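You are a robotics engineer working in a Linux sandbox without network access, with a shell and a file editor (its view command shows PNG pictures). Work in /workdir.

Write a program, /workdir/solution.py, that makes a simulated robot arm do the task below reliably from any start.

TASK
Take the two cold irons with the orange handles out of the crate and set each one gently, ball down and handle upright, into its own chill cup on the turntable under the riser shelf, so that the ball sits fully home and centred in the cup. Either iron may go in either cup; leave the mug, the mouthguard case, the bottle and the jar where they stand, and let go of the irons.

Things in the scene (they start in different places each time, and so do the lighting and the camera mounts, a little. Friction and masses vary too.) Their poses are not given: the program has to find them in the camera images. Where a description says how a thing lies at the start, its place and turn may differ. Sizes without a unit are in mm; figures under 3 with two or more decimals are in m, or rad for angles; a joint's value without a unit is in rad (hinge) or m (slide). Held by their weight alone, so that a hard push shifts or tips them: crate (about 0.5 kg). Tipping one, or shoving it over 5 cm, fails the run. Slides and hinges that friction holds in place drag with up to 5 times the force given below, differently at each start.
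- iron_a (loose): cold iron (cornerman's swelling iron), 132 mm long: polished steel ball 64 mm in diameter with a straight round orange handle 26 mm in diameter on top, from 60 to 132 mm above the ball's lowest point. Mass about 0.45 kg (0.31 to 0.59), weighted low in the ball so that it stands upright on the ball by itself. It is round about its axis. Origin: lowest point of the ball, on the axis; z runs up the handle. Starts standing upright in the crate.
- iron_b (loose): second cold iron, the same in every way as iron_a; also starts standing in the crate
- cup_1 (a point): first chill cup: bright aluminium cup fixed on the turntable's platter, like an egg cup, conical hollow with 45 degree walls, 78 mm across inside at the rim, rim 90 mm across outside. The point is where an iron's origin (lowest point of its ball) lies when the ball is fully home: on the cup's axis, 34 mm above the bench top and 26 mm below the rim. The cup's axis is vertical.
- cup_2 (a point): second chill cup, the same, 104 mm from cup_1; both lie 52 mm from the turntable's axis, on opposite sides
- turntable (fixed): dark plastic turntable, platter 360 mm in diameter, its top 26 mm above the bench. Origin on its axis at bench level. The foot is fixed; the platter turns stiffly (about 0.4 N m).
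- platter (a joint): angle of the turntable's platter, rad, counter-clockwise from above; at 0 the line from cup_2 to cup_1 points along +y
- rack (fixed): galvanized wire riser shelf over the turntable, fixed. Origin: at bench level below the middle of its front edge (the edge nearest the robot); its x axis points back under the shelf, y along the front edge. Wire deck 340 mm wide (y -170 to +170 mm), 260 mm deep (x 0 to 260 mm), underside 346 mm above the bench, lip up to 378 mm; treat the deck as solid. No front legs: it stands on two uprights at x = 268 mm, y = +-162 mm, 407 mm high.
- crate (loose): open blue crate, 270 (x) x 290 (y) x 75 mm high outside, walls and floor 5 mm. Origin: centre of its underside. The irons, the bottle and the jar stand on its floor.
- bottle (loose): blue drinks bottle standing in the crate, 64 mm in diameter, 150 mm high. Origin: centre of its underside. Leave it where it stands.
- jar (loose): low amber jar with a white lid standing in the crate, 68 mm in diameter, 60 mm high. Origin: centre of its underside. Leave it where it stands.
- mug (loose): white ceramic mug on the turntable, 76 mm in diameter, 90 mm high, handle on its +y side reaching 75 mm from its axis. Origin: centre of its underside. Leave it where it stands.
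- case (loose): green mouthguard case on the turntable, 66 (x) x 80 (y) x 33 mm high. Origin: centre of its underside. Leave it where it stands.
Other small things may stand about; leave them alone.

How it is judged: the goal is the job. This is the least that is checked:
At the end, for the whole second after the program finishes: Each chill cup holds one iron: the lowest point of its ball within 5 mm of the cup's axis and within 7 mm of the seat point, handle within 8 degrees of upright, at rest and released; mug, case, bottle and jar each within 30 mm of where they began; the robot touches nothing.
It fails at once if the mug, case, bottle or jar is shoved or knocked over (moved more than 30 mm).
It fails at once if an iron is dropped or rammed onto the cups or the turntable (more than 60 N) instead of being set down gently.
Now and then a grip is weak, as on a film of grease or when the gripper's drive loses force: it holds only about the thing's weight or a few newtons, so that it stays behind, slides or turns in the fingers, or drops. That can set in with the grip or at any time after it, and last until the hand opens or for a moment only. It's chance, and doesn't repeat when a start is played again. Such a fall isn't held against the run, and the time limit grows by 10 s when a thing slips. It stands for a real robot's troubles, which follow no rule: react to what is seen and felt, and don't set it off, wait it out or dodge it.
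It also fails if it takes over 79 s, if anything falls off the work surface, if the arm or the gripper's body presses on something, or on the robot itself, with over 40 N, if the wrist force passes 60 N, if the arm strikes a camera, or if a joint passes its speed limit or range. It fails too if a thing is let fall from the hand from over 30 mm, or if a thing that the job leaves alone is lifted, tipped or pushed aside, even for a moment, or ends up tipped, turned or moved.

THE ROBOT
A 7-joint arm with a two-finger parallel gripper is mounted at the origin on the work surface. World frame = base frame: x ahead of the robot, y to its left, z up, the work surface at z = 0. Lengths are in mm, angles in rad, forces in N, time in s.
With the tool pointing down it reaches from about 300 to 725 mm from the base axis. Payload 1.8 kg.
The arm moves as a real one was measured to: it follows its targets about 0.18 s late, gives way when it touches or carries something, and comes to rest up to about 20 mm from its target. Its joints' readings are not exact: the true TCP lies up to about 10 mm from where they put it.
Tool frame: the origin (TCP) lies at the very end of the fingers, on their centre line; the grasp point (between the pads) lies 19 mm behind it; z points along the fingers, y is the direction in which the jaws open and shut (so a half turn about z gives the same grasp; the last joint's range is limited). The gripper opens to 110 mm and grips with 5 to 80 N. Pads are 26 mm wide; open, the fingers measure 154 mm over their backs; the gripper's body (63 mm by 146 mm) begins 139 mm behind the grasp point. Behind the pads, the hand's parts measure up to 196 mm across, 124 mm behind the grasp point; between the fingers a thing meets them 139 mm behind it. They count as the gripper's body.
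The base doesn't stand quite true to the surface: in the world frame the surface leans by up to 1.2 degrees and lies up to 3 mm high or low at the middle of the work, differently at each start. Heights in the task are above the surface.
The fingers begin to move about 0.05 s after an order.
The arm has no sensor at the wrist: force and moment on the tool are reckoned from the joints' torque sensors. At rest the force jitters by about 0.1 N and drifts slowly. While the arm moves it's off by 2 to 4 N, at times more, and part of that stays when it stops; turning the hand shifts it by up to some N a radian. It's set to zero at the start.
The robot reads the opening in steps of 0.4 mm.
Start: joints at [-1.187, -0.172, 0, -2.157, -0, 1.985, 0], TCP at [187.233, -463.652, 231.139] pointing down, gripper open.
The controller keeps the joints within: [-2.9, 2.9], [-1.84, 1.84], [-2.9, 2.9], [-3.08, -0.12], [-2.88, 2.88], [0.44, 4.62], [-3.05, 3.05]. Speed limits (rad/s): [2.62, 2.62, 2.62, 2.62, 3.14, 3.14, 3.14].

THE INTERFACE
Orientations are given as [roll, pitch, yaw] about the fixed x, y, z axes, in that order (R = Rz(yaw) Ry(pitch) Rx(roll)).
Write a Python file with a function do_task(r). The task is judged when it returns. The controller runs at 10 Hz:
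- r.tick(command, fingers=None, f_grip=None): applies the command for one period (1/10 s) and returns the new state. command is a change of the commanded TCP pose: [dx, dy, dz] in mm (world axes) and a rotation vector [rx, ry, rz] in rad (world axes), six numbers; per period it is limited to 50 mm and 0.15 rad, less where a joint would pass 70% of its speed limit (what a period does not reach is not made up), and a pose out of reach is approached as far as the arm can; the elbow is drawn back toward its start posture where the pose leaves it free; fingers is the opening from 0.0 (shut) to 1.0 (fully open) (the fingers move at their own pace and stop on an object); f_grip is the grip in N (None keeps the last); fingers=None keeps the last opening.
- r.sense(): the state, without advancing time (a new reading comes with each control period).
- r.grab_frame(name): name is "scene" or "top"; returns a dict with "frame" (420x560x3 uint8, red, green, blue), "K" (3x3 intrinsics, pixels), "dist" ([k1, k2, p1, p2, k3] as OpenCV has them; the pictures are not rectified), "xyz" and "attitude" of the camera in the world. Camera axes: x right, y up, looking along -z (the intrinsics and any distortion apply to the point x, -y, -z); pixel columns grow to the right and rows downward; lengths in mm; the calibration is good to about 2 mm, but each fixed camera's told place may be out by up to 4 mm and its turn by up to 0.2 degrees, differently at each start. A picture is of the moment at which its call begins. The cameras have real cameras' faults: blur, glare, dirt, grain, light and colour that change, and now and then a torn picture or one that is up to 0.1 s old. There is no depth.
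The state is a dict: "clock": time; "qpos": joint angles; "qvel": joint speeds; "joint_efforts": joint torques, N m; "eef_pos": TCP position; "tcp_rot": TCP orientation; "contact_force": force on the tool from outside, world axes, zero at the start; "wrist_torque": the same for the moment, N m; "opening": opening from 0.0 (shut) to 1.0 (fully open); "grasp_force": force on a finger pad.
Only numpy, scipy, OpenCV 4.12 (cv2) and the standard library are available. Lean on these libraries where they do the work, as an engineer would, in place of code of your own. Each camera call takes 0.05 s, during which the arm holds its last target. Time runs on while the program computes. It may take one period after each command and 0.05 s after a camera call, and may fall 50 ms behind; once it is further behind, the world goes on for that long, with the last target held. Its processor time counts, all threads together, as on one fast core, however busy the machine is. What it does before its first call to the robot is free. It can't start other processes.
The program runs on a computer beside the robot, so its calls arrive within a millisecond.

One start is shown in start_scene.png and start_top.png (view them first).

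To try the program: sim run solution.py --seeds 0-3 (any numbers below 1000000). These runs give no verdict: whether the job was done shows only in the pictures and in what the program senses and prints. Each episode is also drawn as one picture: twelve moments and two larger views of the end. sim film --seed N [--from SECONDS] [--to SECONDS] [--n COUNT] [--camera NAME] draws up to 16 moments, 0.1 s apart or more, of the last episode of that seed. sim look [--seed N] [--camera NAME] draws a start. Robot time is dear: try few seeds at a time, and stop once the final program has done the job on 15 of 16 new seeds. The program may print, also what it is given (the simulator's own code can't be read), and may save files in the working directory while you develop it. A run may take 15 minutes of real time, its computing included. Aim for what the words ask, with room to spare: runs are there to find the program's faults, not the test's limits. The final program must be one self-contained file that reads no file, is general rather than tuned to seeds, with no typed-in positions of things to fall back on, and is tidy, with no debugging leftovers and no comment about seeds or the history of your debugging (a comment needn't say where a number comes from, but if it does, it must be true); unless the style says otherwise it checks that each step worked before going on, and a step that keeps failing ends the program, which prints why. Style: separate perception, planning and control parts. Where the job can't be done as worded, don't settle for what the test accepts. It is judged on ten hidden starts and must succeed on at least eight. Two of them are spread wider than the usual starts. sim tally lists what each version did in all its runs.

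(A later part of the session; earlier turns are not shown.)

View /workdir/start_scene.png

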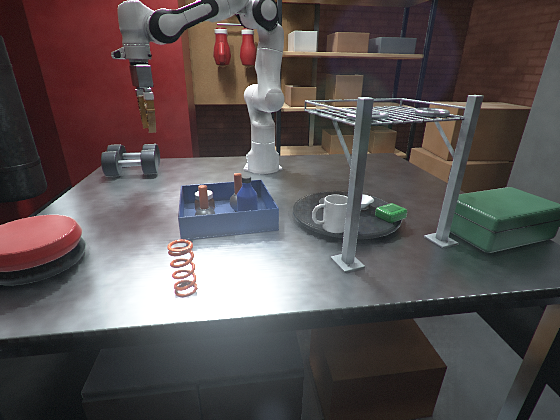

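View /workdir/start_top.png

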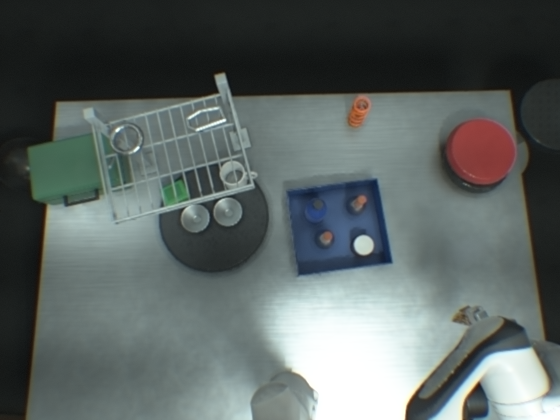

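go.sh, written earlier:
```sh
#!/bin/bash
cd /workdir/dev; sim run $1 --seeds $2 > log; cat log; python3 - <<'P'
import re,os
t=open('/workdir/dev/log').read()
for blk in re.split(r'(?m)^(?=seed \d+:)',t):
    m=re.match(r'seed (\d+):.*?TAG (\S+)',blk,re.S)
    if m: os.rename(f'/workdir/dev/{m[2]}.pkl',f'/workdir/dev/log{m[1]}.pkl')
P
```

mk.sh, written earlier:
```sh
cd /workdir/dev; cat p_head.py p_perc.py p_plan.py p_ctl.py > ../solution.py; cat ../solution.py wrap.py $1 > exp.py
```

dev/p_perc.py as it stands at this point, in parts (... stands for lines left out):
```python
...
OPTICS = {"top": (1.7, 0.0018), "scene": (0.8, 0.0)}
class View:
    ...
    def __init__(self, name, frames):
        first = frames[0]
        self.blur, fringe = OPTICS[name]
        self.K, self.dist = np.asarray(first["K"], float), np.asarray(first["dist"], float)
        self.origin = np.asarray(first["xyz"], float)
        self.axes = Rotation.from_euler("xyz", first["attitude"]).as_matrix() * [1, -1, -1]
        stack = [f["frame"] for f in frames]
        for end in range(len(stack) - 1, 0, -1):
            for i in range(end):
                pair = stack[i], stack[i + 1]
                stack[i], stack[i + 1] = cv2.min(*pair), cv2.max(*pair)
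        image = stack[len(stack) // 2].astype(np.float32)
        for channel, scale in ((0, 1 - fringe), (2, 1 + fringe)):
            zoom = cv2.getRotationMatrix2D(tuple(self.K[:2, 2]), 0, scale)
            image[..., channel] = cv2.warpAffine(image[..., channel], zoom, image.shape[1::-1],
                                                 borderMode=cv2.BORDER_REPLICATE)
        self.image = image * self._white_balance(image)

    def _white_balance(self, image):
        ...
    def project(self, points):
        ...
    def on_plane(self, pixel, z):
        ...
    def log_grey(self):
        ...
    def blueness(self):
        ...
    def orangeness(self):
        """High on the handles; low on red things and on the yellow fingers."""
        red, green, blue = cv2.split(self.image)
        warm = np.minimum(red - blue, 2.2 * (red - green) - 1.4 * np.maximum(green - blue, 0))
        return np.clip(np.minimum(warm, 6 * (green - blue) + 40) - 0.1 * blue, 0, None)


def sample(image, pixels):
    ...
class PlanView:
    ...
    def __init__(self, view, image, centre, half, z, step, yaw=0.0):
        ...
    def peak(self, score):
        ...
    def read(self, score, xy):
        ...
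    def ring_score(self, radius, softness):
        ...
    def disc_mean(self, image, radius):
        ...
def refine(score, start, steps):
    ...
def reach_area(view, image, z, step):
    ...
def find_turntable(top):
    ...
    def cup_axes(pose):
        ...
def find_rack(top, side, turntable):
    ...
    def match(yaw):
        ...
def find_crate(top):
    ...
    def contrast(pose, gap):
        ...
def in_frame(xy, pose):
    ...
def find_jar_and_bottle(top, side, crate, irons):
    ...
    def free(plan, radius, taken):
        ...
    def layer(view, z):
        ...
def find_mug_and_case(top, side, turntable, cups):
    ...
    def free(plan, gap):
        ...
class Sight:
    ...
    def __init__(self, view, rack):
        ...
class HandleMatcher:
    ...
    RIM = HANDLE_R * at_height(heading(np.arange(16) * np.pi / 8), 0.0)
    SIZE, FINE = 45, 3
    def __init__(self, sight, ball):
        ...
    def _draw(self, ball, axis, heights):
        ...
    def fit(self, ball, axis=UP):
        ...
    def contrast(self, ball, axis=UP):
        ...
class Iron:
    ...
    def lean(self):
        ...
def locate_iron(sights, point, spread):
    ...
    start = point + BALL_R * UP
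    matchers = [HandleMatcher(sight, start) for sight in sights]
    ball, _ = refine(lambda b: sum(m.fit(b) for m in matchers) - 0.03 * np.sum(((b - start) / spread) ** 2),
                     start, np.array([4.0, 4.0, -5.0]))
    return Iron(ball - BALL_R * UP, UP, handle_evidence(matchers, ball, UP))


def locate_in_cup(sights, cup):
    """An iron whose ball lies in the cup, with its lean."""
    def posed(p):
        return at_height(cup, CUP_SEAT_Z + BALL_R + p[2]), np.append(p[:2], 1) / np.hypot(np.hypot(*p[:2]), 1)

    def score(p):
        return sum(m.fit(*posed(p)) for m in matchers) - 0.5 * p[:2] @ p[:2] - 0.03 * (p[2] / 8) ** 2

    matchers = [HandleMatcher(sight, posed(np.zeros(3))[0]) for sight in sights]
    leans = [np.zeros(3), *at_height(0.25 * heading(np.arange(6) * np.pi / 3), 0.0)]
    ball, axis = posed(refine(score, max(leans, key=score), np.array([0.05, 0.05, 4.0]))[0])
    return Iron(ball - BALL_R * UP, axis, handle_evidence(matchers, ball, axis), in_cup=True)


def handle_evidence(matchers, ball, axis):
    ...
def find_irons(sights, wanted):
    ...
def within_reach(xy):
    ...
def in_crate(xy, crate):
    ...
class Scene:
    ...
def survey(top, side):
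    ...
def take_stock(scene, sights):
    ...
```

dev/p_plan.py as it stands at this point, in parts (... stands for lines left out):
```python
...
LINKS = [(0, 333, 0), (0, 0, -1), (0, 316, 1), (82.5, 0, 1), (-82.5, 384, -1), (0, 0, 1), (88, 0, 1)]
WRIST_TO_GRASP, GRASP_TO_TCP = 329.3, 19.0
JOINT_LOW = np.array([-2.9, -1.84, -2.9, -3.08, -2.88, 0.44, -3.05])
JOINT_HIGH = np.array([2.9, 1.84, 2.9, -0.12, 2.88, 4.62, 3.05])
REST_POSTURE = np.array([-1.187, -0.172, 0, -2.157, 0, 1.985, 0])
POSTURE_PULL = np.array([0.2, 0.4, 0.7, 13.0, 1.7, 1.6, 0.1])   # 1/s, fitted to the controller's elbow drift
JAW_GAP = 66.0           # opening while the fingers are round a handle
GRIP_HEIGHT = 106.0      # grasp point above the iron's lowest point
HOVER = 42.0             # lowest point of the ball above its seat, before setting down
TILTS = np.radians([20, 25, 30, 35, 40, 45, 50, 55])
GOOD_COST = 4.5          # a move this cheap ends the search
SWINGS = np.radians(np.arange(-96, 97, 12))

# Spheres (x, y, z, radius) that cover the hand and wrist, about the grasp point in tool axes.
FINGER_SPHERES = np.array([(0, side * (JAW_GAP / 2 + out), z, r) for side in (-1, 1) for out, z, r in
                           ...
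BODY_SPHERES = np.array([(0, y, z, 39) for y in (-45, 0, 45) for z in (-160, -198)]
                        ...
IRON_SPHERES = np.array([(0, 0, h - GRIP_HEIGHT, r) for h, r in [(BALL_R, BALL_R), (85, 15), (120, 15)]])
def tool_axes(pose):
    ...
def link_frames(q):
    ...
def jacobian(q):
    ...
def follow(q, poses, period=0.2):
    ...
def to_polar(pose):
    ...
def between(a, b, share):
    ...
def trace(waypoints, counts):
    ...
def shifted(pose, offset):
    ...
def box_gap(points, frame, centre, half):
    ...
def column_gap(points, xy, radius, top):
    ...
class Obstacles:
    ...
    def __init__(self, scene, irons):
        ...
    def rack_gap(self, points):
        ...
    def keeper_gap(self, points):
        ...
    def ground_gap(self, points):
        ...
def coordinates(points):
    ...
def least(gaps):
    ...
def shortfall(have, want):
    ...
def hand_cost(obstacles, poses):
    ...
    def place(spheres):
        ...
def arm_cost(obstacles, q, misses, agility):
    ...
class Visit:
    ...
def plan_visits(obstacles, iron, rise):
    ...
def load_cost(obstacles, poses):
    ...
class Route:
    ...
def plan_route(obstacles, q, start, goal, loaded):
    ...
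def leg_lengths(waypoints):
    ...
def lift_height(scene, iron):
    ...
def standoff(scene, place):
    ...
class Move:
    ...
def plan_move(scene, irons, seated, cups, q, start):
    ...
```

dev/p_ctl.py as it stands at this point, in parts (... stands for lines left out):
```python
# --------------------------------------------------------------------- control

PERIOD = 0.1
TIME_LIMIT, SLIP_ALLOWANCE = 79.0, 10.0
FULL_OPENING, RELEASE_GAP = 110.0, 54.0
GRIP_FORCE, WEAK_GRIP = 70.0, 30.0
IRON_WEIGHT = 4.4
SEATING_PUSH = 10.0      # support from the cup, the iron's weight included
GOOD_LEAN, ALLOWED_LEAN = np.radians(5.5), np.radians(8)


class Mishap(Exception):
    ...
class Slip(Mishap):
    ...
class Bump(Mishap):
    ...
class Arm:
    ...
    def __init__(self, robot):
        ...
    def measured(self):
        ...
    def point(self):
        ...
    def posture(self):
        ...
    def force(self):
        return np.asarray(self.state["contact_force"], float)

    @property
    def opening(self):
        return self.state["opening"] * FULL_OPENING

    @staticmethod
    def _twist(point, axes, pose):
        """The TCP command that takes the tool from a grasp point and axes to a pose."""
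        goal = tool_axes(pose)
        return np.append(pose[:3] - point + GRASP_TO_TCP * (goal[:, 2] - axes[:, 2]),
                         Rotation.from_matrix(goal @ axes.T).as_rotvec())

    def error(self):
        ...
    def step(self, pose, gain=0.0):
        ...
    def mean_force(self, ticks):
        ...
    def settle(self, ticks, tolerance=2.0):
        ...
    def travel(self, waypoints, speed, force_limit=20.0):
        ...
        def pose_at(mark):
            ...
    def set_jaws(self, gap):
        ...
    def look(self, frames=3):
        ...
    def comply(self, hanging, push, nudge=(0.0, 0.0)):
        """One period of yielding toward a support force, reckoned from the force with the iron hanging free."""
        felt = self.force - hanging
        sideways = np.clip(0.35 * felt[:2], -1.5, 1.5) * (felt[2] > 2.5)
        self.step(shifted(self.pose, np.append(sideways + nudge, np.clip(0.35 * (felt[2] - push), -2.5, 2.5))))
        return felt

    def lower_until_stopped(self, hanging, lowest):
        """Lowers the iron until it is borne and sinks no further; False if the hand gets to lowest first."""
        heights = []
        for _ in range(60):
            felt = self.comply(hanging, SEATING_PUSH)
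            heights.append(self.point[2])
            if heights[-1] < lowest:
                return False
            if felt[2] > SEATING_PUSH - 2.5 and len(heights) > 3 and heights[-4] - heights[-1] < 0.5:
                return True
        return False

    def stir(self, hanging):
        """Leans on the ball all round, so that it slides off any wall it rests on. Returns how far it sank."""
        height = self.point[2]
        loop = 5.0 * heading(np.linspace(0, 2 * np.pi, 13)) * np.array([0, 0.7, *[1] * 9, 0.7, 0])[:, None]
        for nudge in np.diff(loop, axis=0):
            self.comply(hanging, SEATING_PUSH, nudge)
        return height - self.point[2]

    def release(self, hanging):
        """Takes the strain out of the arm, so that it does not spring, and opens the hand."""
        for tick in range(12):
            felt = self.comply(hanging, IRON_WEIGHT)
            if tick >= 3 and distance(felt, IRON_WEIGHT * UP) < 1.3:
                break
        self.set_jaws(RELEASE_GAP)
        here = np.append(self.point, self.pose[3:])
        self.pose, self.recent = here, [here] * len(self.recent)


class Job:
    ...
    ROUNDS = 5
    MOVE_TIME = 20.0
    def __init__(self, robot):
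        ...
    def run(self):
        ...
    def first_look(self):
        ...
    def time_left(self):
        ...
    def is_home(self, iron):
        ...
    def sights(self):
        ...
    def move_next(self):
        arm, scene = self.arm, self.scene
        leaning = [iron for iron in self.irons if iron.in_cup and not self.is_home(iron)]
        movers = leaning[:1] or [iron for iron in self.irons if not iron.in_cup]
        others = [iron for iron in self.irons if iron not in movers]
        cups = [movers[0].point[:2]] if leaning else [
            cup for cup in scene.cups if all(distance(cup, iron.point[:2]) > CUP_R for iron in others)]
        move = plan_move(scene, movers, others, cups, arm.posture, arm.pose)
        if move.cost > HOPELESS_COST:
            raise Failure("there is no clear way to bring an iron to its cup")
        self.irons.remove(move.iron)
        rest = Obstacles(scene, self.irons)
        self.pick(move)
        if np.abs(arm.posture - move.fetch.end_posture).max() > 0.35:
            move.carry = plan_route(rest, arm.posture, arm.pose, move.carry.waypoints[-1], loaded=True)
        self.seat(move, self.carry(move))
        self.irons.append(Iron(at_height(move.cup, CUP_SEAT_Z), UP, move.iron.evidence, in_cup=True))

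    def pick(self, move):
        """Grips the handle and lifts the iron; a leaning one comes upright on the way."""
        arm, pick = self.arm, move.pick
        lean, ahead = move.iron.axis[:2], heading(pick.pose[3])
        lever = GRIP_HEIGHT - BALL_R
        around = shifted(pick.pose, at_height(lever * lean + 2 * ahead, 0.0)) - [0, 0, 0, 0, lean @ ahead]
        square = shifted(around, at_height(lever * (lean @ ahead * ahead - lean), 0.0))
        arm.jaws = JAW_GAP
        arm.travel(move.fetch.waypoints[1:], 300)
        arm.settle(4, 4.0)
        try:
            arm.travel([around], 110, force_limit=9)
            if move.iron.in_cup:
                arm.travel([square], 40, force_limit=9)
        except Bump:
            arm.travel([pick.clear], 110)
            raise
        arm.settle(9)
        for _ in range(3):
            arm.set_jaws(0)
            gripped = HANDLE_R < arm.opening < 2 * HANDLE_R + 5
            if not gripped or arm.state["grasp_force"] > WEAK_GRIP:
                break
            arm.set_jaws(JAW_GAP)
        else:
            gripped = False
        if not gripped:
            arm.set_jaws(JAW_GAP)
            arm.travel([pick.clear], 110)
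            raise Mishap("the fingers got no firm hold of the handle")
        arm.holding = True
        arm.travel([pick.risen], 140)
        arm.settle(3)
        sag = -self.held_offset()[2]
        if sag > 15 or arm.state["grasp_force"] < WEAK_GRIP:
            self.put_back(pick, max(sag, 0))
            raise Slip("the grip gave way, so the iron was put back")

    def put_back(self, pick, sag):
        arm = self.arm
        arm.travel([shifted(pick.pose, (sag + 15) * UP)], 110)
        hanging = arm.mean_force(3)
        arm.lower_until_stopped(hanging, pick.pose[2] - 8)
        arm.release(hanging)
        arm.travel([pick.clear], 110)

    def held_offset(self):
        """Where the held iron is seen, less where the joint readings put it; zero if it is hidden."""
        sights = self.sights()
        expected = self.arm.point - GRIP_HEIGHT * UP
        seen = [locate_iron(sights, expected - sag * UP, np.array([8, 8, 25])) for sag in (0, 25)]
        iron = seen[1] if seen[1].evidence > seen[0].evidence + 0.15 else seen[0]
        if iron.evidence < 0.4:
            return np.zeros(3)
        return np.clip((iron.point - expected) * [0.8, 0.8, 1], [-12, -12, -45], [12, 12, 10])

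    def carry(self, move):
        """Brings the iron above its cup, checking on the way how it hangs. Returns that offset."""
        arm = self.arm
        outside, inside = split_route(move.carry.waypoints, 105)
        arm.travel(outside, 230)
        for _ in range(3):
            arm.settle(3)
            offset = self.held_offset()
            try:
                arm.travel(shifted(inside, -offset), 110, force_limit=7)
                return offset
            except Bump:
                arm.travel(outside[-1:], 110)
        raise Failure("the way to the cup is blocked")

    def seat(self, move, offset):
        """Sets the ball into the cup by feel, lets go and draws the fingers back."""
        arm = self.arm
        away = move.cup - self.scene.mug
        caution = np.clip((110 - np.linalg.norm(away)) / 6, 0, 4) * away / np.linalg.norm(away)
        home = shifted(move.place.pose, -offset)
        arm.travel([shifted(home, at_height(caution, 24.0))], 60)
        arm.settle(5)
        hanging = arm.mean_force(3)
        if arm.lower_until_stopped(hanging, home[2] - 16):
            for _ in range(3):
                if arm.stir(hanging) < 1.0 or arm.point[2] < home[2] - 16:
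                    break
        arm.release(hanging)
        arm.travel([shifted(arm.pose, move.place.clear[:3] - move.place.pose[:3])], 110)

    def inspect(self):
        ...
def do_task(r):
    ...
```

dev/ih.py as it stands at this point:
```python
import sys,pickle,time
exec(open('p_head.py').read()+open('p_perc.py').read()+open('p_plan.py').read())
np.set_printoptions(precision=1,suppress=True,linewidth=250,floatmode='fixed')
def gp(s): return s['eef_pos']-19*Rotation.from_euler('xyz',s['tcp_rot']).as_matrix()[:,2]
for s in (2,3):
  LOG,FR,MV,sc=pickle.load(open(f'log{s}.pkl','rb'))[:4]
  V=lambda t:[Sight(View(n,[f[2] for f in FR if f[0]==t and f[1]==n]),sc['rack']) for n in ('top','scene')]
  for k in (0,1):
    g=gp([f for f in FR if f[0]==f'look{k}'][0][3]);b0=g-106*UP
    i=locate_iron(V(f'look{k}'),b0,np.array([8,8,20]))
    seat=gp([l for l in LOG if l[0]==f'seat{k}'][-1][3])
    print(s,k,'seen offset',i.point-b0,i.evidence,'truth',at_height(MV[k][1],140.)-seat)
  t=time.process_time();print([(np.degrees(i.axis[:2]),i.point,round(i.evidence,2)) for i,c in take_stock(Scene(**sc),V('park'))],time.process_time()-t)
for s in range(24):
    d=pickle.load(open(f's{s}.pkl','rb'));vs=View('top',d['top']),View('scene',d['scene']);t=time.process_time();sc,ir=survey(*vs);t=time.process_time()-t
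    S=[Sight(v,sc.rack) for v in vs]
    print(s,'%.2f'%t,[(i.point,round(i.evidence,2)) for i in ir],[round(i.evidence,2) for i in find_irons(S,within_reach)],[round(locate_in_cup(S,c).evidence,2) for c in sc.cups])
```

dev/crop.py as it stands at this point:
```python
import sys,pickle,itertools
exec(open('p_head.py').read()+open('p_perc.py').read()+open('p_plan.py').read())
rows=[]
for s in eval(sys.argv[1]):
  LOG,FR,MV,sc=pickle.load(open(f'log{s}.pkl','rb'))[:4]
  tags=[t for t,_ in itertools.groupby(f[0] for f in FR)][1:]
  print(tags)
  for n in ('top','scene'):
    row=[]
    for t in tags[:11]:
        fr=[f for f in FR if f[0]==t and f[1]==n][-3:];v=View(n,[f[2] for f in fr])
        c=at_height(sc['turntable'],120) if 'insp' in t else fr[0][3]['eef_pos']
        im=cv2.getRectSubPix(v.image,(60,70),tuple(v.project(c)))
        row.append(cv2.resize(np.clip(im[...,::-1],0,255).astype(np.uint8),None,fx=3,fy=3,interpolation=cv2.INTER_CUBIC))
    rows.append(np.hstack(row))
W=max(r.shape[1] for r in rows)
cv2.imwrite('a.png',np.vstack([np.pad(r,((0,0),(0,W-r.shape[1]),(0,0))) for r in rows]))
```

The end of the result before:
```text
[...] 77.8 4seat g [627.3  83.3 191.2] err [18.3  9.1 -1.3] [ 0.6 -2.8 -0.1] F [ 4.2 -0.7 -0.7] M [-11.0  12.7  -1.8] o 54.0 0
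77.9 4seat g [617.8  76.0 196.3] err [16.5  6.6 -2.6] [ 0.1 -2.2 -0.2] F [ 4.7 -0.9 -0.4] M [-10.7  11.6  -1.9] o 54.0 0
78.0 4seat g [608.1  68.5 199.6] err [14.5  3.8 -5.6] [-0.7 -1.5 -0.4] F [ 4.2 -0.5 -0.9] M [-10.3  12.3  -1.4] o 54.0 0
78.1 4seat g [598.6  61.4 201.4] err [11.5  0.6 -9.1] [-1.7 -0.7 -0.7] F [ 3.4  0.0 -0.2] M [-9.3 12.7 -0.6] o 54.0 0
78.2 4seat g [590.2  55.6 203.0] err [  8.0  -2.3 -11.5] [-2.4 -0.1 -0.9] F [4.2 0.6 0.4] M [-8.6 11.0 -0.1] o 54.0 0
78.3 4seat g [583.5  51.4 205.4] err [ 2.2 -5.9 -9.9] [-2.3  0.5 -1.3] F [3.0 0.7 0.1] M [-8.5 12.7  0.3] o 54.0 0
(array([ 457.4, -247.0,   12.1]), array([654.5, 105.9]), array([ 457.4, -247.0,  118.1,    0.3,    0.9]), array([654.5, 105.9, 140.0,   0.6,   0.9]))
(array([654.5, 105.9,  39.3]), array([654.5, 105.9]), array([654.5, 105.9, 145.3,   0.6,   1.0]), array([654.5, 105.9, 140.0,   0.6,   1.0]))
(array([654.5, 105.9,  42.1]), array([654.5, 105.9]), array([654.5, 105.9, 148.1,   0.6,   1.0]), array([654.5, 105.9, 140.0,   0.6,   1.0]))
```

```bash
cd /workdir/dev; python3 - <<'E'
s=open('p_perc.py').read()
s=s.replace("        return np.clip(np.minimum(warm, 6 * (green - blue) + 40) - 0.1 * blue, 0, None)","        not_red = 6 * (green - blue) - 0.4 * (red - blue) + 15\n        return np.clip(np.minimum(warm, not_red) - 0.1 * blue, 0, None)")
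s=s.replace('''def locate_in_cup(''','''def locate_held(sights, expected):
    """How far the iron in the hand is from where it is expected; it may have slid down the fingers."""
    firm, slid = (locate_iron(sights, expected - sag * UP, np.array([8, 8, spread]))
                  for sag, spread in ((0, 8), (24, 12)))
    iron = slid if slid.evidence > firm.evidence + 0.15 else firm
    return iron.point - expected if iron.evidence > 0.4 else np.zeros(3)


def locate_in_cup(''')
open('p_perc.py','w').write(s)
s=open('p_plan.py').read().replace("GRIP_HEIGHT = 106.0","GRIP_HEIGHT = 103.0");open('p_plan.py','w').write(s)
s=open('p_ctl.py').read()
a=s.index("    def held_offset");b=s.index("    def carry(")
s=s[:a]+'''    def held_offset(self):
        """Where the held iron is seen, less where the joint readings put it, taken with some caution."""
        sights = self.sights()
        offset = locate_held(sights, self.arm.point - GRIP_HEIGHT * UP)
        return np.clip(offset * [0.8, 0.8, 1], [-12, -12, -45], [12, 12, 4])

'''+s[b:]
s=s.replace("np.clip(0.35 * (felt[2] - push), -2.5, 2.5))))","np.clip(0.35 * (felt[2] - push), -2.5, 2.5))),\n                  np.array([0, 0, 0, 0.12, 0.12, 0.12]))")
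a=s.index("    def lower_until_stopped");b=s.index("    def stir")
s=s[:a]+'''    def lower_until_stopped(self, hanging, height):
        """Lowers the iron until it is borne and sinks no further, which is expected with the hand at height.

        Returns False if the hand sinks on well past that, so that the handle must be sliding in the fingers.
        """
        heights = []
        for _ in range(70):
            borne = self.comply(hanging, SEATING_PUSH)[2]
            heights.append(self.point[2])
            if borne > SEATING_PUSH - 2.5 and len(heights) > 3 and heights[-4] - heights[-1] < 0.5:
                return True
            if heights[-1] < height - (18 if borne > 3 else 35):
                break
        if borne < 2:
            raise Failure("nothing bears the iron where it should stand")
        return False

'''+s[b:]
s=s.replace("def release(self, hanging):","def release(self, hanging, gap):").replace("self.set_jaws(RELEASE_GAP)","self.set_jaws(gap)").replace("FULL_OPENING, RELEASE_GAP = 110.0, 54.0","FULL_OPENING, NARROW_GAP = 110.0, 54.0")
s=s.replace("pick.pose[2] - 8)\n        arm.release(hanging)","pick.pose[2] + sag)\n        arm.release(hanging, JAW_GAP)")
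a=s.index("        away = move.cup - self.scene.mug");b=s.index("        arm.travel([shifted(arm.pose, move.place.clear")
s=s[:a]+'''        away = move.cup - self.scene.mug
        mug_near = np.linalg.norm(away) < 105
        home = shifted(move.place.pose, -offset)
        arm.travel([shifted(home, at_height(3.0 * mug_near * away / np.linalg.norm(away), 24.0))], 60)
        arm.settle(5)
        hanging = arm.mean_force(3)
        if arm.lower_until_stopped(hanging, home[2]):
            for _ in range(3):
                if not arm.grip_is_firm or arm.stir(hanging) < 1.2 or arm.point[2] < home[2] - 18:
                    break
        arm.release(hanging, NARROW_GAP if mug_near else JAW_GAP)
'''+s[b:]
s=s.replace('''    @staticmethod
    def _twist''','''    @property
    def grip_is_firm(self):
        return self.state["grasp_force"] > WEAK_GRIP

    @staticmethod
    def _twist''').replace('''arm.state["grasp_force"] > WEAK_GRIP:''','arm.grip_is_firm:').replace('''sag > 15 or arm.state["grasp_force"] < WEAK_GRIP:''','sag > 17 or not arm.grip_is_firm:')
s=s.replace('''        self.irons.remove(move.iron)
        rest = Obstacles(scene, self.irons)
''','').replace("plan_route(rest, arm.posture, arm.pose, move.carry.waypoints[-1], loaded=True)","plan_route(Obstacles(scene, self.irons), arm.posture, arm.pose,\n                                    move.carry.waypoints[-1], loaded=True)")
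s=s.replace("        arm.holding = True\n","        arm.holding = True\n        self.irons.remove(move.iron)\n")
open('p_ctl.py','w').write(s)
s=open('ih.py').read().replace("for i,c in take_stock","for i in take_stock");open('ih.py','w').write(s)
E
cat > inj2.py <<'E'
_h2=Job.held_offset
def h2(s):
    a=J[0].scene.mug-MV[-1].cup;a=np.arctan2(a[1],a[0])+(1.9 if len(MV)%2 else -2.8)
    return _h2(s)-at_height(13*heading(a),0.)
Job.held_offset=h2
E
python3 ih.py | sed 's/array//g;s/np.float64//g' | cut -c1-200; sh mk.sh inj2.py; ./go.sh exp.py 6-8
```

```text
2 0 seen offset [-3.8 -4.6 -3.2] 1.9548690854586086 truth [-4.5 -6.0 -9.1]
2 1 seen offset [-6.9 -2.4 -0.6] 1.7389720513270452 truth [ -7.2  -2.3 -10.1]
[(([-1.5, -1.1]), ([616.0, 232.3,  40.1]), (2.25)), (([-0.5, -0.1]), ([608.8, 128.5,  39.3]), (2.01))] 0.06566357099999998
3 0 seen offset [-10.3   3.3  -1.6] 1.1941545545137846 truth [-3.4 -0.3  1.0]
3 1 seen offset [-3.0  4.1 -3.4] 1.3964766238285946 truth [-2.1  3.7 -1.9]
[(([-1.2,  1.1]), ([ 587.3, -273.5,   31.0]), (2.32)), (([-4.8,  2.7]), ([ 648.1, -189.2,   31.4]), (1.82))] 0.07855729
0 0.58 [(([ 590.0, -129.8,    7.7]), (2.07)), (([485.7, -18.9,   7.7]), (1.01))] [(2.06), (1.02), (0.22)] [(0.01), (0.0)]
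1 0.57 [(([590.7, 145.5,  -0.1]), (2.27)), (([593.0, 265.0,  -0.5]), (2.1))] [(2.26), (2.09), (0.3), (0.23), (0.14)] [(0.32), (0.14)]
2 0.59 [(([ 486.1, -117.9,    5.2]), (2.39)), (([ 583.8, -146.9,    5.0]), (2.18))] [(2.36), (2.19), (0.17)] [(0.0), (0.0)]
3 0.56 [(([531.2, 226.5,   1.5]), (1.69)), (([633.1, 241.3,   1.4]), (1.42))] [(1.7), (1.42), (0.09)] [(0.01), (0.06)]
4 0.59 [(([ 456.7, -246.3,   11.8]), (1.93)), (([ 553.1, -314.0,   11.9]), (1.79))] [(1.92), (1.78), (0.27), (0.21), (0.14)] [(0.2), (0.21)]
5 0.56 [(([567.9, 159.1,   3.4]), (2.13)), (([559.9,  61.0,   3.6]), (1.97))] [(2.12), (1.97), (0.18)] [(0.02), (0.03)]
6 0.58 [(([572.1, -77.8,   5.8]), (1.6)), (([ 484.8, -194.7,    5.9]), (1.59))] [(1.62), (1.59), (0.16)] [(0.0), (0.0)]
7 0.57 [(([555.2, 240.9,  12.7]), (1.6)), (([644.5, 199.2,  13.2]), (1.8))] [(1.77), (1.63), (0.19)] [(0.0), (0.08)]
8 0.53 [(([ 603.0, -237.0,   -0.7]), (1.81)), (([ 494.6, -169.9,   -0.4]), (1.75))] [(1.81), (1.76), (0.2)] [(0.05), (0.01)]
9 0.57 [(([448.3, 230.5,   4.2]), (2.13)), (([533.4, 278.7,   4.0]), (1.96))] [(2.15), (1.96), (0.48), (0.2)] [(0.13), (0.16)]
10 0.58 [(([447.7, 153.8,   5.0]), (2.24)), (([461.6,  59.8,   4.9]), (2.03))] [(2.25), (2.02), (0.22)] [(0.09), (0.02)]
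11 0.56 [(([ 655.5, -211.7,    7.1]), (1.17)), (([697.7, -82.8,   6.8]), (1.16))] [(1.19), (1.17), (0.36), (0.07)] [(0.0), (0.0)]
12 0.58 [(([548.0, 298.3,  -0.8]), (2.36)), (([625.0, 164.0,  -1.0]), (1.71))] [(2.37), (1.71), (0.31), (0.09), (0.06)] [(0.08), (0.01)]
13 0.57 [(([552.0, 178.5,   7.0]), (1.31)), (([444.8, 264.9,   7.0]), (1.3))] [(1.31), (1.3), (0.39)] [(0.02), (0.01)]
14 0.61 [(([450.0, 265.5,   2.9]), (2.26)), (([516.8, 148.9,   3.0]), (2.2))] [(2.27), (2.22), (0.27), (0.24), (0.22)] [(0.01), (0.01)]
15 0.58 [(([ 570.6, -172.2,   -2.9]), (1.66)), (([ 519.7, -281.7,   -2.8]), (1.49))] [(1.65), (1.49), (0.22)] [(0.01), (0.01)]
16 0.57 [(([648.8, 121.7,   2.3]), (1.61)), (([676.6,  28.1,   2.3]), (1.29))] [(1.58), (1.38), (0.23), (0.17)] [(0.02), (0.02)]
17 0.55 [(([ 459.5, -307.8,    0.0]), (2.43)), (([ 355.5, -282.2,    0.4]), (1.05))] [(2.44), (1.04), (0.28)] [(0.0), (0.0)]
18 0.57 [(([539.9, -89.9,   0.1]), (2.05)), (([ 609.4, -184.2,   -0.1]), (1.96))] [(2.06), (1.97), (0.67)] [(0.08), (0.06)]
19 0.57 [(([506.7, 189.0,  10.6]), (2.14)), (([609.2,  43.5,  10.4]), (1.67))] [(2.12), (1.66), (0.17), (0.08)] [(0.09), (0.04)]
20 0.53 [(([599.7, 222.3,   0.7]), (2.3)), (([505.5, 177.6,   0.5]), (1.9))] [(2.31), (1.9), (0.26), (0.06)] [(0.0), (0.0)]
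21 0.54 [(([ 652.0, -251.0,    6.5]), (2.15)), (([ 559.0, -227.9,    6.5]), (2.06))] [(2.15), (2.08), (0.39)] [(0.05), (0.01)]
22 0.53 [(([479.2, 148.5,   3.3]), (2.31)), (([587.5,  66.6,   3.3]), (2.14))] [(2.29), (2.14), (0.25)] [(0.07), (0.0)]
23 0.53 [(([ 620.2, -123.5,    7.7]), (1.54)), (([704.2, -79.8,   7.7]), (1.38))] [(1.54), (1.39), (0.26)] [(0.0), (0.0)]
seed 6: ran (45.54 s, 2.24 s of it while the program computed)
  peaks (forces smoothed over 0.04 s; joint_speed as a share of its limit): {'wrist_N': 7.65, 'joint_speed': 0.44}
  printed:
    0.5 move T55 sw 48 24 cost 5.1 (0.5 2.1 0.8 1.6) [ 485. -195.    6.] [456. 284.]
       offset [ 0.1 -1.7  3.6]
       offset [-5.   2.7  0.6]
       stir 5.5 at [7.7 0.6 0.7]
       stir 0.2 at [6.3 0.6 0.5]
    22.6 move T25 sw 12 12 cost 3.5 (0.8 0.9 0.9 0.9) [572. -78.   6.] [435. 182.]
       offset [-3.1  1.8  1.2]
       offset [-5.1  5.2  1.5]
       stir 0.1 at [ 3.8 -2.5  2.3]
       44.2 stock [([435.0, 182.0, 37.0], [-1.6, -1.0], 1.83, True), ([456.0, 284.0, 37.0], [-3.1, -1.7], 1.57, True)]
    both irons stand in the cups, seen to lean 1.9 and 3.5 degrees
    TAG L_3356_52
seed 7: ran (47.68 s, 1.38 s of it while the program computed)
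  peaks (forces smoothed over 0.04 s; joint_speed as a share of its limit): {'wrist_N': 10.4, 'joint_speed': 0.41}
  printed:
    0.5 move T40 sw 36 36 cost 3.2 (0.4 0.4 1.4 1.0) [555. 241.  13.] [ 543. -148.]
       offset [-3.8 -1.8  1.5]
       offset [-7.8  1.3  1.1]
       stir 0.2 at [ 8.1 -3.1 -0.9]
    22.2 move T40 sw 24 48 cost 3.4 (0.7 0.3 0.7 1.7) [644. 199.  13.] [ 568. -249.]
       offset [-3.3  2.1 -0.8]
       offset [-2.9  7.3  2. ]
       stir 0.1 at [ 1.5 -3.7 -1.8]
       46.3 stock [([568.0, -249.0, 35.0], [-3.2, 2.5], 2.54, True), ([543.0, -148.0, 34.0], [-1.8, 0.7], 2.18, True)]
    both irons stand in the cups, seen to lean 4.0 and 1.9 degrees
    TAG L_2966_247
seed 8: ran (46.48 s, 2.18 s of it while the program computed)
  peaks (forces smoothed over 0.04 s; joint_speed as a share of its limit): {'wrist_N': 7.67, 'joint_speed': 0.45}
  printed:
    0.5 move T45 sw -48 -48 cost 4.2 (1.0 0.6 1.0 1.6) [ 495. -170.   -0.] [538. 164.]
       offset [-5.7 -2.2  0.6]
       offset [-5.7 -0.9 -0.7]
       stir 0.2 at [ 8.9  6.2 -6.8]
    20.9 move T40 sw -36 -48 cost 6.0 (2.9 0.5 0.8 1.8) [ 603. -237.   -1.] [533. 268.]
       offset [-1.8 -1.9  1.2]
       offset [-4.5 -3.   1.9]
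       stir 0.1 at [ 6.4  8.4 -6.1]
       45.1 stock [([538.0, 164.0, 31.0], [-0.3, 1.9], 2.64, True), ([533.0, 268.0, 29.0], [2.1, 2.5], 2.6, True)]
    both irons stand in the cups, seen to lean 2.0 and 3.3 degrees
    TAG L_3305_120
seed 6 drawn, picture: /workdir/dev/pics/film_34_6.png
seed 7 drawn, picture: /workdir/dev/pics/film_34_7.png
seed 8 drawn, picture: /workdir/dev/pics/film_34_8.png
3 run
```

```bash
cd /workdir/dev; python3 - <<'E'
s=open('p_perc.py').read()
s=s.replace('''        not_red = 6 * (green - blue) - 0.4 * (red - blue) + 15
        return np.clip(np.minimum(warm, not_red) - 0.1 * blue, 0, None)''','''        if self.faces_red_wall:
            warm = np.minimum(warm, 6 * (green - blue) - 0.3 * (red - blue) + 20)
        return np.clip(warm - 0.1 * blue, 0, None)''').replace('''        self.blur, fringe = OPTICS[name]
''','''        self.blur, fringe = OPTICS[name]
        self.faces_red_wall = name == "scene"
''').replace('"""High on the handles; low on red things and on the yellow fingers."""','"""High on the handles; low on white, on the yellow fingers and on the red wall."""')
open('p_perc.py','w').write(s)
s=open('ih.py').read().replace("ir],[round","ir],[[round(HandleMatcher(x,i.point+32*UP).contrast(i.point+32*UP),1) for x in S] for i in ir],[round");open('ih.py','w').write(s)
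E
python3 ih.py | sed 's/array//g;s/np.float64//g' | cut -c1-220
```

```text
2 0 seen offset [-3.8 -4.5 -3.2] 1.9551827577444225 truth [-4.5 -6.0 -9.1]
2 1 seen offset [-6.9 -2.4 -0.6] 1.7382602801689735 truth [ -7.2  -2.3 -10.1]
[(([-1.5, -1.1]), ([616.0, 232.3,  40.1]), (2.25)), (([-0.5, -0.1]), ([608.8, 128.5,  38.8]), (1.98))] 0.06292667799999996
3 0 seen offset [-10.3   3.4  -1.5] 1.1937272812769963 truth [-3.4 -0.3  1.0]
3 1 seen offset [-3.1  4.8 -2.7] 1.3761114509289083 truth [-2.1  3.7 -1.9]
[(([-1.4,  1.3]), ([ 587.3, -273.5,   31.0]), (2.31)), (([-4.5,  2.7]), ([ 648.1, -189.2,   31.1]), (1.82))] 0.07931742200000014
0 0.53 [(([ 591.2, -130.4,    8.1]), (2.15)), (([486.6, -19.8,   8.3]), (1.19))] [[4.9, 5.0], [2.2, 5.4]] [(2.15), (1.19), (0.22)] [(0.01), (0.0)]
1 0.52 [(([594.2, 265.4,   0.8]), (2.3)), (([591.6, 145.5,   0.7]), (2.31))] [[6.1, 4.3], [6.4, 4.3]] [(2.3), (2.3), (0.3), (0.24), (0.15)] [(0.3), (0.14)]
2 0.48 [(([ 486.0, -118.4,    5.3]), (2.43)), (([ 584.7, -147.6,    5.3]), (2.25))] [[5.5, 5.9], [4.9, 6.3]] [(2.43), (2.25), (0.17)] [(0.0), (0.0)]
3 0.50 [(([531.5, 227.2,   1.8]), (1.79)), (([632.7, 241.2,   2.0]), (1.5))] [[3.7, 5.8], [2.9, 5.7]] [(1.8), (1.53), (0.09)] [(0.01), (0.07)]
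4 0.51 [(([ 456.6, -246.9,   12.6]), (2.09)), (([ 553.2, -314.0,   12.3]), (2.01))] [[5.6, 3.7], [5.5, 3.4]] [(2.09), (2.0), (0.27), (0.21), (0.14)] [(0.2), (0.21)]
5 0.51 [(([568.1, 159.3,   4.1]), (2.22)), (([560.3,  61.1,   4.1]), (2.06))] [[5.3, 4.8], [5.7, 3.4]] [(2.21), (2.05), (0.18)] [(0.02), (0.03)]
6 0.52 [(([572.7, -78.5,   6.1]), (1.68)), (([ 484.7, -195.1,    6.2]), (1.66))] [[4.5, 3.0], [4.3, 3.1]] [(1.68), (1.66), (0.16)] [(0.0), (0.0)]
7 0.50 [(([552.1, 240.7,  12.7]), (1.93)), (([644.6, 199.8,  12.9]), (2.05))] [[4.0, 7.7], [4.4, 7.7]] [(2.01), (1.89), (0.25)] [(0.0), (0.07)]
8 0.49 [(([ 603.6, -237.2,   -0.4]), (1.87)), (([ 494.7, -170.3,   -0.3]), (1.82))] [[4.1, 5.3], [3.8, 5.7]] [(1.86), (1.82), (0.2)] [(0.05), (0.01)]
9 0.52 [(([448.4, 231.4,   5.0]), (2.34)), (([534.3, 279.1,   4.7]), (2.3))] [[5.3, 5.9], [5.2, 5.6]] [(2.35), (2.3), (0.52), (0.22)] [(0.12), (0.21)]
10 0.48 [(([447.7, 154.5,   5.2]), (2.4)), (([462.6,  60.1,   5.2]), (2.04))] [[6.0, 4.9], [6.7, 2.8]] [(2.4), (2.04), (0.22)] [(0.08), (0.04)]
11 0.50 [(([ 646.9, -209.9,    1.3]), (1.95)), (([681.1, -80.7,   0.5]), (1.79))] [[4.7, 4.1], [4.1, 4.1]] [(1.93), (1.79), (0.36), (0.08)] [(0.0), (0.0)]
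12 0.51 [(([547.4, 298.9,  -0.7]), (2.4)), (([625.9, 164.1,  -0.9]), (1.81))] [[5.3, 7.5], [3.9, 5.2]] [(2.4), (1.8), (0.36), (0.09), (0.06)] [(0.07), (0.04)]
13 0.50 [(([553.0, 179.4,   7.7]), (1.55)), (([444.8, 266.0,   7.9]), (1.45))] [[3.0, 6.0], [2.7, 6.7]] [(1.55), (1.46), (0.5)] [(0.02), (0.01)]
14 0.50 [(([449.5, 266.2,   3.7]), (2.37)), (([517.0, 149.2,   3.9]), (2.27))] [[5.2, 7.5], [5.0, 7.8]] [(2.37), (2.27), (0.26), (0.24), (0.22)] [(0.01), (0.01)]
15 0.50 [(([ 572.3, -172.8,   -1.9]), (1.87)), (([ 520.5, -282.4,   -1.9]), (1.7))] [[3.9, 8.0], [3.4, 7.9]] [(1.87), (1.7), (0.21)] [(0.01), (0.01)]
16 0.49 [(([642.0, 122.3,   0.8]), (2.17)), (([667.6,  29.0,   0.8]), (1.81))] [[4.8, 5.6], [3.9, 5.0]] [(2.17), (1.8), (0.25), (0.19)] [(0.05), (0.03)]
17 0.50 [(([ 459.4, -308.5,    0.0]), (2.53)), (([ 354.8, -285.4,    0.0]), (1.45))] [[5.7, 6.4], [2.8, 5.7]] [(2.52), (1.45), (0.28)] [(0.0), (0.0)]
18 0.54 [(([541.0, -90.3,   0.7]), (2.22)), (([ 611.1, -184.7,    0.6]), (2.17))] [[5.9, 4.0], [5.8, 3.9]] [(2.23), (2.17), (0.69), (0.18)] [(0.08), (0.06)]
19 0.49 [(([507.1, 189.8,  11.9]), (2.24)), (([611.8,  43.9,  11.8]), (1.87))] [[5.0, 5.7], [3.8, 7.2]] [(2.22), (1.82), (0.16), (0.08)] [(0.08), (0.06)]
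20 0.51 [(([600.6, 222.7,   0.0]), (2.35)), (([505.6, 177.6,   0.1]), (1.94))] [[5.6, 5.2], [4.2, 5.6]] [(2.34), (1.94), (0.26), (0.06)] [(0.0), (0.0)]
21 0.52 [(([ 652.8, -251.4,    7.6]), (2.3)), (([ 559.7, -229.2,    7.6]), (2.27))] [[5.1, 6.6], [5.0, 6.4]] [(2.32), (2.27), (0.4)] [(0.05), (0.01)]
22 0.49 [(([479.2, 149.0,   3.1]), (2.38)), (([588.6,  66.9,   3.1]), (2.2))] [[5.3, 7.8], [4.8, 6.6]] [(2.38), (2.19), (0.27)] [(0.03), (0.03)]
23 0.52 [(([ 620.8, -123.8,    7.9]), (1.61)), (([704.2, -79.8,   8.0]), (1.4))] [[3.1, 9.2], [2.6, 8.8]] [(1.61), (1.41), (0.28)] [(0.0), (0.0)]
```

```bash
cd /workdir/dev; sh mk.sh; ./go.sh exp.py 100-107 | grep -v -E 'TAG|drawn|printed'; cat > lean.py <<'E'
import sys,pickle
exec(open('p_head.py').read()+open('p_perc.py').read()+open('p_plan.py').read())
np.set_printoptions(precision=1,suppress=True,linewidth=250,floatmode='fixed')
Rm=lambda s:Rotation.from_euler('xyz',s['tcp_rot']).as_matrix()
for s in eval(sys.argv[1]):
  LOG,FR,MV,sc=pickle.load(open(f'log{s}.pkl','rb'))[:4]
  S=[Sight(View(n,[f[2] for f in FR if f[1]==n][-3:]),sc['rack']) for n in ('top','scene')]
  for k,m in enumerate(MV):
    a=[l for l in LOG if l[0]==f'{k+1}pick.set_jaw'];b=[l for l in LOG if l[0]==f'{k+1}seat.release']
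    if not a or not b: continue
    Ra,Rb=Rm(a[-1][3]),Rm(b[-1][3]);up=UP-Ra[:,1]*Ra[2,1]
    i=locate_in_cup(S,m[1]);mt=HandleMatcher(S[0],i.point+32*UP);bd=mt._draw(i.point+32*UP,UP,(132,)).sum()/ (np.pi*4.6**2)
    gp=b[-1][3]['eef_pos']-19*Rb[:,2]
    print(s,k,'hand',np.degrees(Rb@Ra.T@up)[:2],'seen',np.degrees(i.axis[:2]),'z %.1f'%i.point[2],'vis %.2f ev %.2f'%(bd,i.evidence),'open %.1f'%(b[-1][3]['opening']*110),'minF %.0f'%min(l[3]['grasp_force'] for l in LOG[LOG.index(a[-1]) if 0 else [id(x) for x in LOG].index(id(a[-1])):[id(x) for x in LOG].index(id(b[-1]))]))
E
python3 lean.py 'list(range(5,9))+list(range(100,108))'
```

```text
seed 100: ran (67.44 s, 2.24 s of it while the program computed)
  peaks (forces smoothed over 0.04 s; joint_speed as a share of its limit): {'wrist_N': 7.69, 'joint_speed': 0.42}
    0.5 move T45 sw -36 -36 cost 2.9 (0.5 0.4 0.8 1.2) [ 592. -160.   11.] [629. 262.]
       offset [-2.6 -3.2 -2.6]
       offset [-0.6 -3.5 -3. ]
       stir 0.3 at [ 6.1 11.6  5.7]
    20.7 move T30 sw -36 -36 cost 2.1 (0.2 0.2 0.8 1.0) [ 582. -257.   11.] [559. 184.]
       offset [0. 0. 0.]
       offset [-6.6 -2.3 -1.8]
       stir 0.1 at [3.8 7.9 4.4]
       43.4 stock [([559.0, 184.0, 32.0], [2.3, 2.2], 1.86, True), ([629.0, 262.0, 35.0], [2.5, 6.5], 1.78, True)]
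       43.9 stock [([559.0, 184.0, 35.0], [2.0, 2.1], 1.84, True), ([629.0, 262.0, 35.0], [2.4, 6.7], 1.71, True)]
       44.3 stock [([559.0, 184.0, 32.0], [2.8, 1.8], 1.88, True), ([629.0, 262.0, 34.0], [2.9, 7.3], 1.78, True)]
       44.8 stock [([559.0, 184.0, 31.0], [2.0, 1.9], 1.93, True), ([629.0, 262.0, 35.0], [2.6, 7.0], 1.74, True)]
    44.8 move T50 sw -60 -60 cost 2.5 (0.6 0.6 0.9 0.5) [629. 262.  35.] [629. 262.]
       offset [-7.   0.4 -1.1]
       offset [-5.3 -0.5  0.3]
       stir 0.2 at [9.3 3.1 2.3]
       66.0 stock [([559.0, 184.0, 32.0], [2.0, 1.8], 1.93, True), ([629.0, 262.0, 35.0], [0.8, -0.4], 1.86, True)]
    both irons stand in the cups, seen to lean 2.7 and 0.9 degrees
seed 101: ran (46.15 s, 1.25 s of it while the program computed)
  peaks (forces smoothed over 0.04 s; joint_speed as a share of its limit): {'wrist_N': 9.44, 'joint_speed': 0.34}
    0.5 move T50 sw 36 36 cost 2.6 (0.4 0.4 1.1 0.6) [593.  72.   1.] [ 637. -219.]
       offset [-1.7  1.7  2.5]
       offset [-3.2 -0.1  1.1]
       stir 3.8 at [ 1.9 -2.  -2.4]
       stir -0.1 at [ 1.1 -1.1 -2.3]
    21.7 move T35 sw 48 36 cost 3.3 (1.4 0.2 0.6 1.0) [595. 165.   1.] [ 604. -318.]
       offset [-3.6 -0.9  0.1]
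       offset [-4.7  2.2  2.8]
       stir 0.2 at [ 2.  -3.8  0.6]
       44.8 stock [([604.0, -318.0, 37.0], [-0.8, 1.7], 2.51, True), ([637.0, -219.0, 34.0], [-0.6, 1.3], 2.43, True)]
    both irons stand in the cups, seen to lean 1.9 and 1.5 degrees
seed 102: ran (68.85 s, 3.85 s of it while the program computed)
  peaks (forces smoothed over 0.04 s; joint_speed as a share of its limit): {'wrist_N': 8.24, 'joint_speed': 0.49}
    0.5 move T45 sw -48 -24 cost 4.7 (1.5 0.8 0.6 1.8) [ 480. -267.    2.] [664. 216.]
       offset [ 1.3  0.1 -3.6]
       offset [-4.5 -2.3  4. ]
       stir 3.2 at [ 1.5  0.5 -0.6]
       stir 0.1 at [ 1.4  0.5 -0.7]
    23.5 move T55 sw 96 36 cost 4.6 (2.2 0.5 0.9 0.6) [ 556. -169.    3.] [623. 121.]
       offset [ 1.8 -2.7  2.8]
       offset [-0.7 -2.5  1.9]
       stir 0.1 at [14.3  5.   4.2]
       46.6 stock [([623.0, 121.0, 38.0], [-0.0, -0.4], 2.2, True), ([664.0, 216.0, 38.0], [-3.9, -3.8], 1.96, True)]
       47.0 stock [([623.0, 121.0, 38.0], [0.1, -0.4], 2.14, True), ([664.0, 216.0, 38.0], [-4.1, -3.7], 1.92, True)]
    47.0 move T55 sw -48 -48 cost 2.2 (0.5 0.6 0.9 0.2) [664. 216.  38.] [664. 216.]
       offset [-10.5  -2.9  -1.7]
       offset [-9.4 -3.9 -1. ]
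       stir 0.0 at [ 6.2 -0.3  4. ]
       67.4 stock [([623.0, 121.0, 38.0], [0.0, -0.4], 2.21, True), ([664.0, 216.0, 38.0], [-3.2, -4.3], 1.98, True)]
    both irons stand in the cups, seen to lean 0.4 and 5.4 degrees
seed 103: stopped at 79.00 s: out of time (79.0 s, 1.97 s of it while the program computed)
  peaks (forces smoothed over 0.04 s; joint_speed as a share of its limit): {'wrist_N': 8.61, 'joint_speed': 0.52}
    0.5 move T50 sw 48 24 cost 3.2 (0.5 0.4 1.3 0.9) [438. 233.   3.] [ 624. -185.]
       offset [-0.8  2.1  0.6]
       offset [0.4 1.9 0.5]
       stir 0.3 at [ 1.  -6.4 -1.6]
    22.2 move T40 sw 36 36 cost 2.4 (0.3 0.5 0.7 0.9) [552. 261.   3.] [ 581. -279.]
       offset [-2.5  4.2  2. ]
       offset [-0.5  3.9 -0.2]
       stir 0.1 at [ -1.6 -10.3  -3.5]
       45.9 stock [([624.0, -185.0, 34.0], [7.0, -3.3], 2.25, True), ([581.0, -279.0, 34.0], [6.1, -4.3], 1.79, True)]
       46.4 stock [([624.0, -185.0, 35.0], [7.3, -3.3], 2.3, True), ([581.0, -279.0, 33.0], [6.7, -4.4], 1.79, True)]
    46.4 move T55 sw -36 -36 cost 1.9 (0.5 0.5 0.7 0.2) [ 624. -185.   35.] [ 624. -185.]
       offset [ 2.   1.6 -6. ]
       offset [ 1.2  0.  -5.6]
       stir 0.9 at [ 2.3  3.9 -2.3]
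    62.5 move T50 sw 24 24 cost 3.9 (0.5 0.5 1.4 1.6) [ 581. -279.   33.] [ 581. -279.]
       offset [-7.  -6.6  1.3]
       offset [-4.3 -5.8  0.2]
seed 104: ran (46.74 s, 1.24 s of it while the program computed)
  peaks (forces smoothed over 0.04 s; joint_speed as a share of its limit): {'wrist_N': 8.02, 'joint_speed': 0.43}
    0.5 move T50 sw -60 -48 cost 3.4 (0.6 0.6 0.7 1.4) [ 480. -166.    2.] [612. 159.]
       offset [-6.1  0.8 -4.5]
       offset [-6.2 -2.3  1. ]
       stir 0.2 at [14.6 -0.6 -1.1]
    20.5 move T30 sw -96 -48 cost 4.1 (0.8 0.5 1.0 1.6) [ 562. -276.    2.] [593. 261.]
       offset [-2.1  4.3  1. ]
       offset [-9.2  0.6 -1.6]
       stir 0.1 at [14.7  0.6  0.8]
       45.4 stock [([593.0, 261.0, 32.0], [1.7, 0.8], 2.61, True), ([612.0, 159.0, 31.0], [3.5, -0.6], 2.36, True)]
    both irons stand in the cups, seen to lean 1.9 and 3.5 degrees
seed 105: ran (44.96 s, 2.46 s of it while the program computed)
  peaks (forces smoothed over 0.04 s; joint_speed as a share of its limit): {'wrist_N': 7.89, 'joint_speed': 0.41}
    0.5 move T40 sw -60 -48 cost 5.3 (1.3 0.9 0.6 2.4) [ 546. -201.   14.] [617. 348.]
       offset [ 3.2  5.  -1.1]
       offset [-7.8 -1.  -0.7]
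       stir 0.2 at [ 6.  -0.8 10.4]
    22.5 move T30 sw 0 -36 cost 3.7 (1.5 0.6 0.6 0.9) [ 474. -121.   14.] [556. 264.]
       offset [-5.8  1.1 -0.2]
       offset [-4.9  7.2  0.9]
       stir 0.2 at [10.1 -4.1  9.9]
       43.6 stock [([556.0, 264.0, 42.0], [-2.4, -4.4], 2.26, True), ([617.0, 348.0, 42.0], [-1.0, -4.3], 1.81, True)]
    both irons stand in the cups, seen to lean 5.0 and 4.5 degrees
seed 106: ran (74.58 s, 3.68 s of it while the program computed)
  peaks (forces smoothed over 0.04 s; joint_speed as a share of its limit): {'wrist_N': 8.37, 'joint_speed': 0.41}
    0.5 move T55 sw 84 60 cost 4.7 (0.7 0.9 1.6 1.5) [530. 294.   3.] [ 647. -235.]
       offset [-0.4 -1.4  2.9]
       offset [-6.5  2.1  4. ]
       stir 0.1 at [ 5.9  1.9 -6.6]
    25.5 move T30 sw 36 36 cost 2.6 (0.2 0.2 0.8 1.4) [435. 273.   4.] [ 600. -327.]
       offset [-6.2  1.1  1.3]
       offset [-6.6  4.5  4. ]
       stir 0.1 at [ 2.2 -3.4 -6.6]
       49.9 stock [([600.0, -327.0, 35.0], [-0.9, 2.9], 2.4, True), ([647.0, -235.0, 36.0], [-7.4, 4.2], 1.95, True)]
       50.3 stock [([600.0, -327.0, 34.0], [-0.7, 2.8], 2.44, True), ([647.0, -235.0, 36.0], [-6.5, 3.7], 1.98, True)]
    50.3 move T50 sw 60 60 cost 12.0 (4.5 5.2 1.6 0.6) [ 647. -235.   36.] [ 647. -235.]
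       offset [-2.7  5.3  0.7]
       offset [-2.5  5.   2.1]
       stir 0.2 at [ 4.7 -1.2  1.5]
       73.2 stock [([600.0, -327.0, 34.0], [-0.7, 2.7], 2.42, True), ([647.0, -235.0, 36.0], [2.8, 5.6], 2.15, True)]
    both irons stand in the cups, seen to lean 2.8 and 6.3 degrees
seed 107: ran (68.92 s, 1.92 s of it while the program computed)
  peaks (forces smoothed over 0.04 s; joint_speed as a share of its limit): {'wrist_N': 8.87, 'joint_speed': 0.47}
    0.5 move T50 sw -48 -36 cost 3.0 (0.7 0.4 0.5 1.3) [ 475. -297.    4.] [622. 150.]
       offset [-3.8  0.8  3.2]
       offset [-5.1 -2.  -0.6]
       stir 0.1 at [15.   8.4 -3.8]
    20.8 move T30 sw -72 -48 cost 3.5 (0.3 0.3 1.3 1.6) [ 567. -310.    4.] [594. 250.]
       offset [-9.8  1.4  0.2]
       offset [-7.  -1.4  1. ]
       stir 1.3 at [20.   4.5 -7.5]
       stir 0.9 at [22.9  3.2 -8.4]
       47.3 stock [([594.0, 250.0, 28.0], [10.5, 0.3], 2.42, True), ([622.0, 150.0, 29.0], [5.3, 3.1], 2.36, True)]
       47.8 stock [([594.0, 250.0, 28.0], [10.5, 0.3], 2.44, True), ([622.0, 150.0, 29.0], [5.3, 3.1], 2.37, True)]
    47.8 move T35 sw -36 -36 cost 1.4 (0.2 0.2 0.7 0.2) [594. 250.  28.] [594. 250.]
       offset [-7.5 -0.2  0.1]
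       offset [-7.5 -1.3 -1.2]
       stir 0.2 at [ 9.6  7.2 -6.3]
       67.5 stock [([622.0, 150.0, 29.0], [5.2, 3.0], 2.45, True), ([594.0, 250.0, 28.0], [-1.1, 1.7], 2.1, True)]
    both irons stand in the cups, seen to lean 6.0 and 2.0 degrees
8 run
5 0 hand [-2.1 -0.2] seen [-2.6 -0.8] z 31.7 vis 0.98 ev 2.08 open 22.4 minF 70
5 1 hand [-1.3  0.3] seen [-1.1 -0.9] z 32.9 vis 1.02 ev 2.42 open 22.8 minF 70
6 0 hand [-0.1  0.1] seen [-2.7 -1.6] z 37.3 vis 0.83 ev 1.68 open 22.4 minF 69
6 1 hand [-0.5  0.6] seen [-1.8 -1.0] z 37.2 vis 1.10 ev 1.86 open 22.8 minF 70
7 0 hand [ 0.1 -0.0] seen [-1.8  0.8] z 34.4 vis 0.62 ev 2.18 open 22.4 minF 70
7 1 hand [-0.1  1.0] seen [-3.0  2.3] z 35.1 vis 0.81 ev 2.54 open 22.8 minF 70
8 0 hand [-0.2 -0.6] seen [-0.3  1.9] z 31.4 vis 0.65 ev 2.64 open 22.4 minF 70
8 1 hand [ 0.2 -0.3] seen [2.3 2.7] z 29.4 vis 0.85 ev 2.60 open 22.8 minF 70
100 0 hand [ 0.2 -0.2] seen [ 0.8 -0.4] z 35.1 vis 0.31 ev 1.86 open 20.0 minF 49
100 1 hand [-0.1 -0.9] seen [2.0 1.8] z 31.7 vis 1.05 ev 1.93 open 20.7 minF 69
100 2 hand [ 1.6 -2.3] seen [ 0.8 -0.4] z 35.1 vis 0.31 ev 1.86 open 20.7 minF 66
101 0 hand [0.3 0.2] seen [-0.6  1.3] z 34.3 vis 0.80 ev 2.43 open 22.4 minF 69
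101 1 hand [-0.2  0.8] seen [-0.8  1.7] z 37.3 vis 0.96 ev 2.51 open 22.8 minF 70
102 0 hand [ 0.3 -0.4] seen [-3.2 -4.3] z 37.6 vis 0.54 ev 1.98 open 22.4 minF 70
102 1 hand [-0.3  0.3] seen [ 0.0 -0.4] z 38.2 vis 1.03 ev 2.21 open 19.3 minF 70
102 2 hand [ 1.6 -1.6] seen [-3.2 -4.3] z 37.6 vis 0.54 ev 1.98 open 20.0 minF 70
103 0 hand [-0.3 -0.0] seen [4.3 2.7] z 34.3 vis 0.97 ev 1.76 open 22.4 minF 69
103 1 hand [0.1 0.5] seen [-5.8 -0.6] z 37.1 vis 0.99 ev 1.27 open 22.8 minF 70
103 2 hand [-4.9  6.1] seen [4.3 2.7] z 34.3 vis 0.97 ev 1.76 open 22.4 minF 70
104 0 hand [ 0.1 -0.8] seen [ 3.5 -0.6] z 31.1 vis 0.44 ev 2.36 open 22.4 minF 69
104 1 hand [-0.5 -1.0] seen [1.7 0.8] z 31.6 vis 0.99 ev 2.61 open 22.8 minF 70
105 0 hand [ 0.8 -1.2] seen [-1.0 -4.3] z 41.8 vis 0.50 ev 1.81 open 22.8 minF 70
105 1 hand [ 0.5 -1.2] seen [-2.4 -4.4] z 42.4 vis 0.92 ev 2.26 open 22.4 minF 70
106 0 hand [-0.4  0.9] seen [2.8 5.6] z 35.9 vis 0.31 ev 2.15 open 22.4 minF 70
106 1 hand [0.2 0.9] seen [-0.7  2.7] z 33.8 vis 0.99 ev 2.42 open 22.8 minF 70
106 2 hand [1.8 2.2] seen [2.8 5.6] z 35.9 vis 0.31 ev 2.15 open 22.4 minF 70
107 0 hand [ 0.1 -0.3] seen [5.2 3.0] z 29.2 vis 0.63 ev 2.45 open 20.3 minF 36
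107 1 hand [ 0.3 -0.3] seen [-1.1  1.7] z 28.2 vis 0.97 ev 2.10 open 20.3 minF 70
107 2 hand [-9.7  1.8] seen [-1.1  1.7] z 28.2 vis 0.97 ev 2.10 open 20.7 minF 69
```

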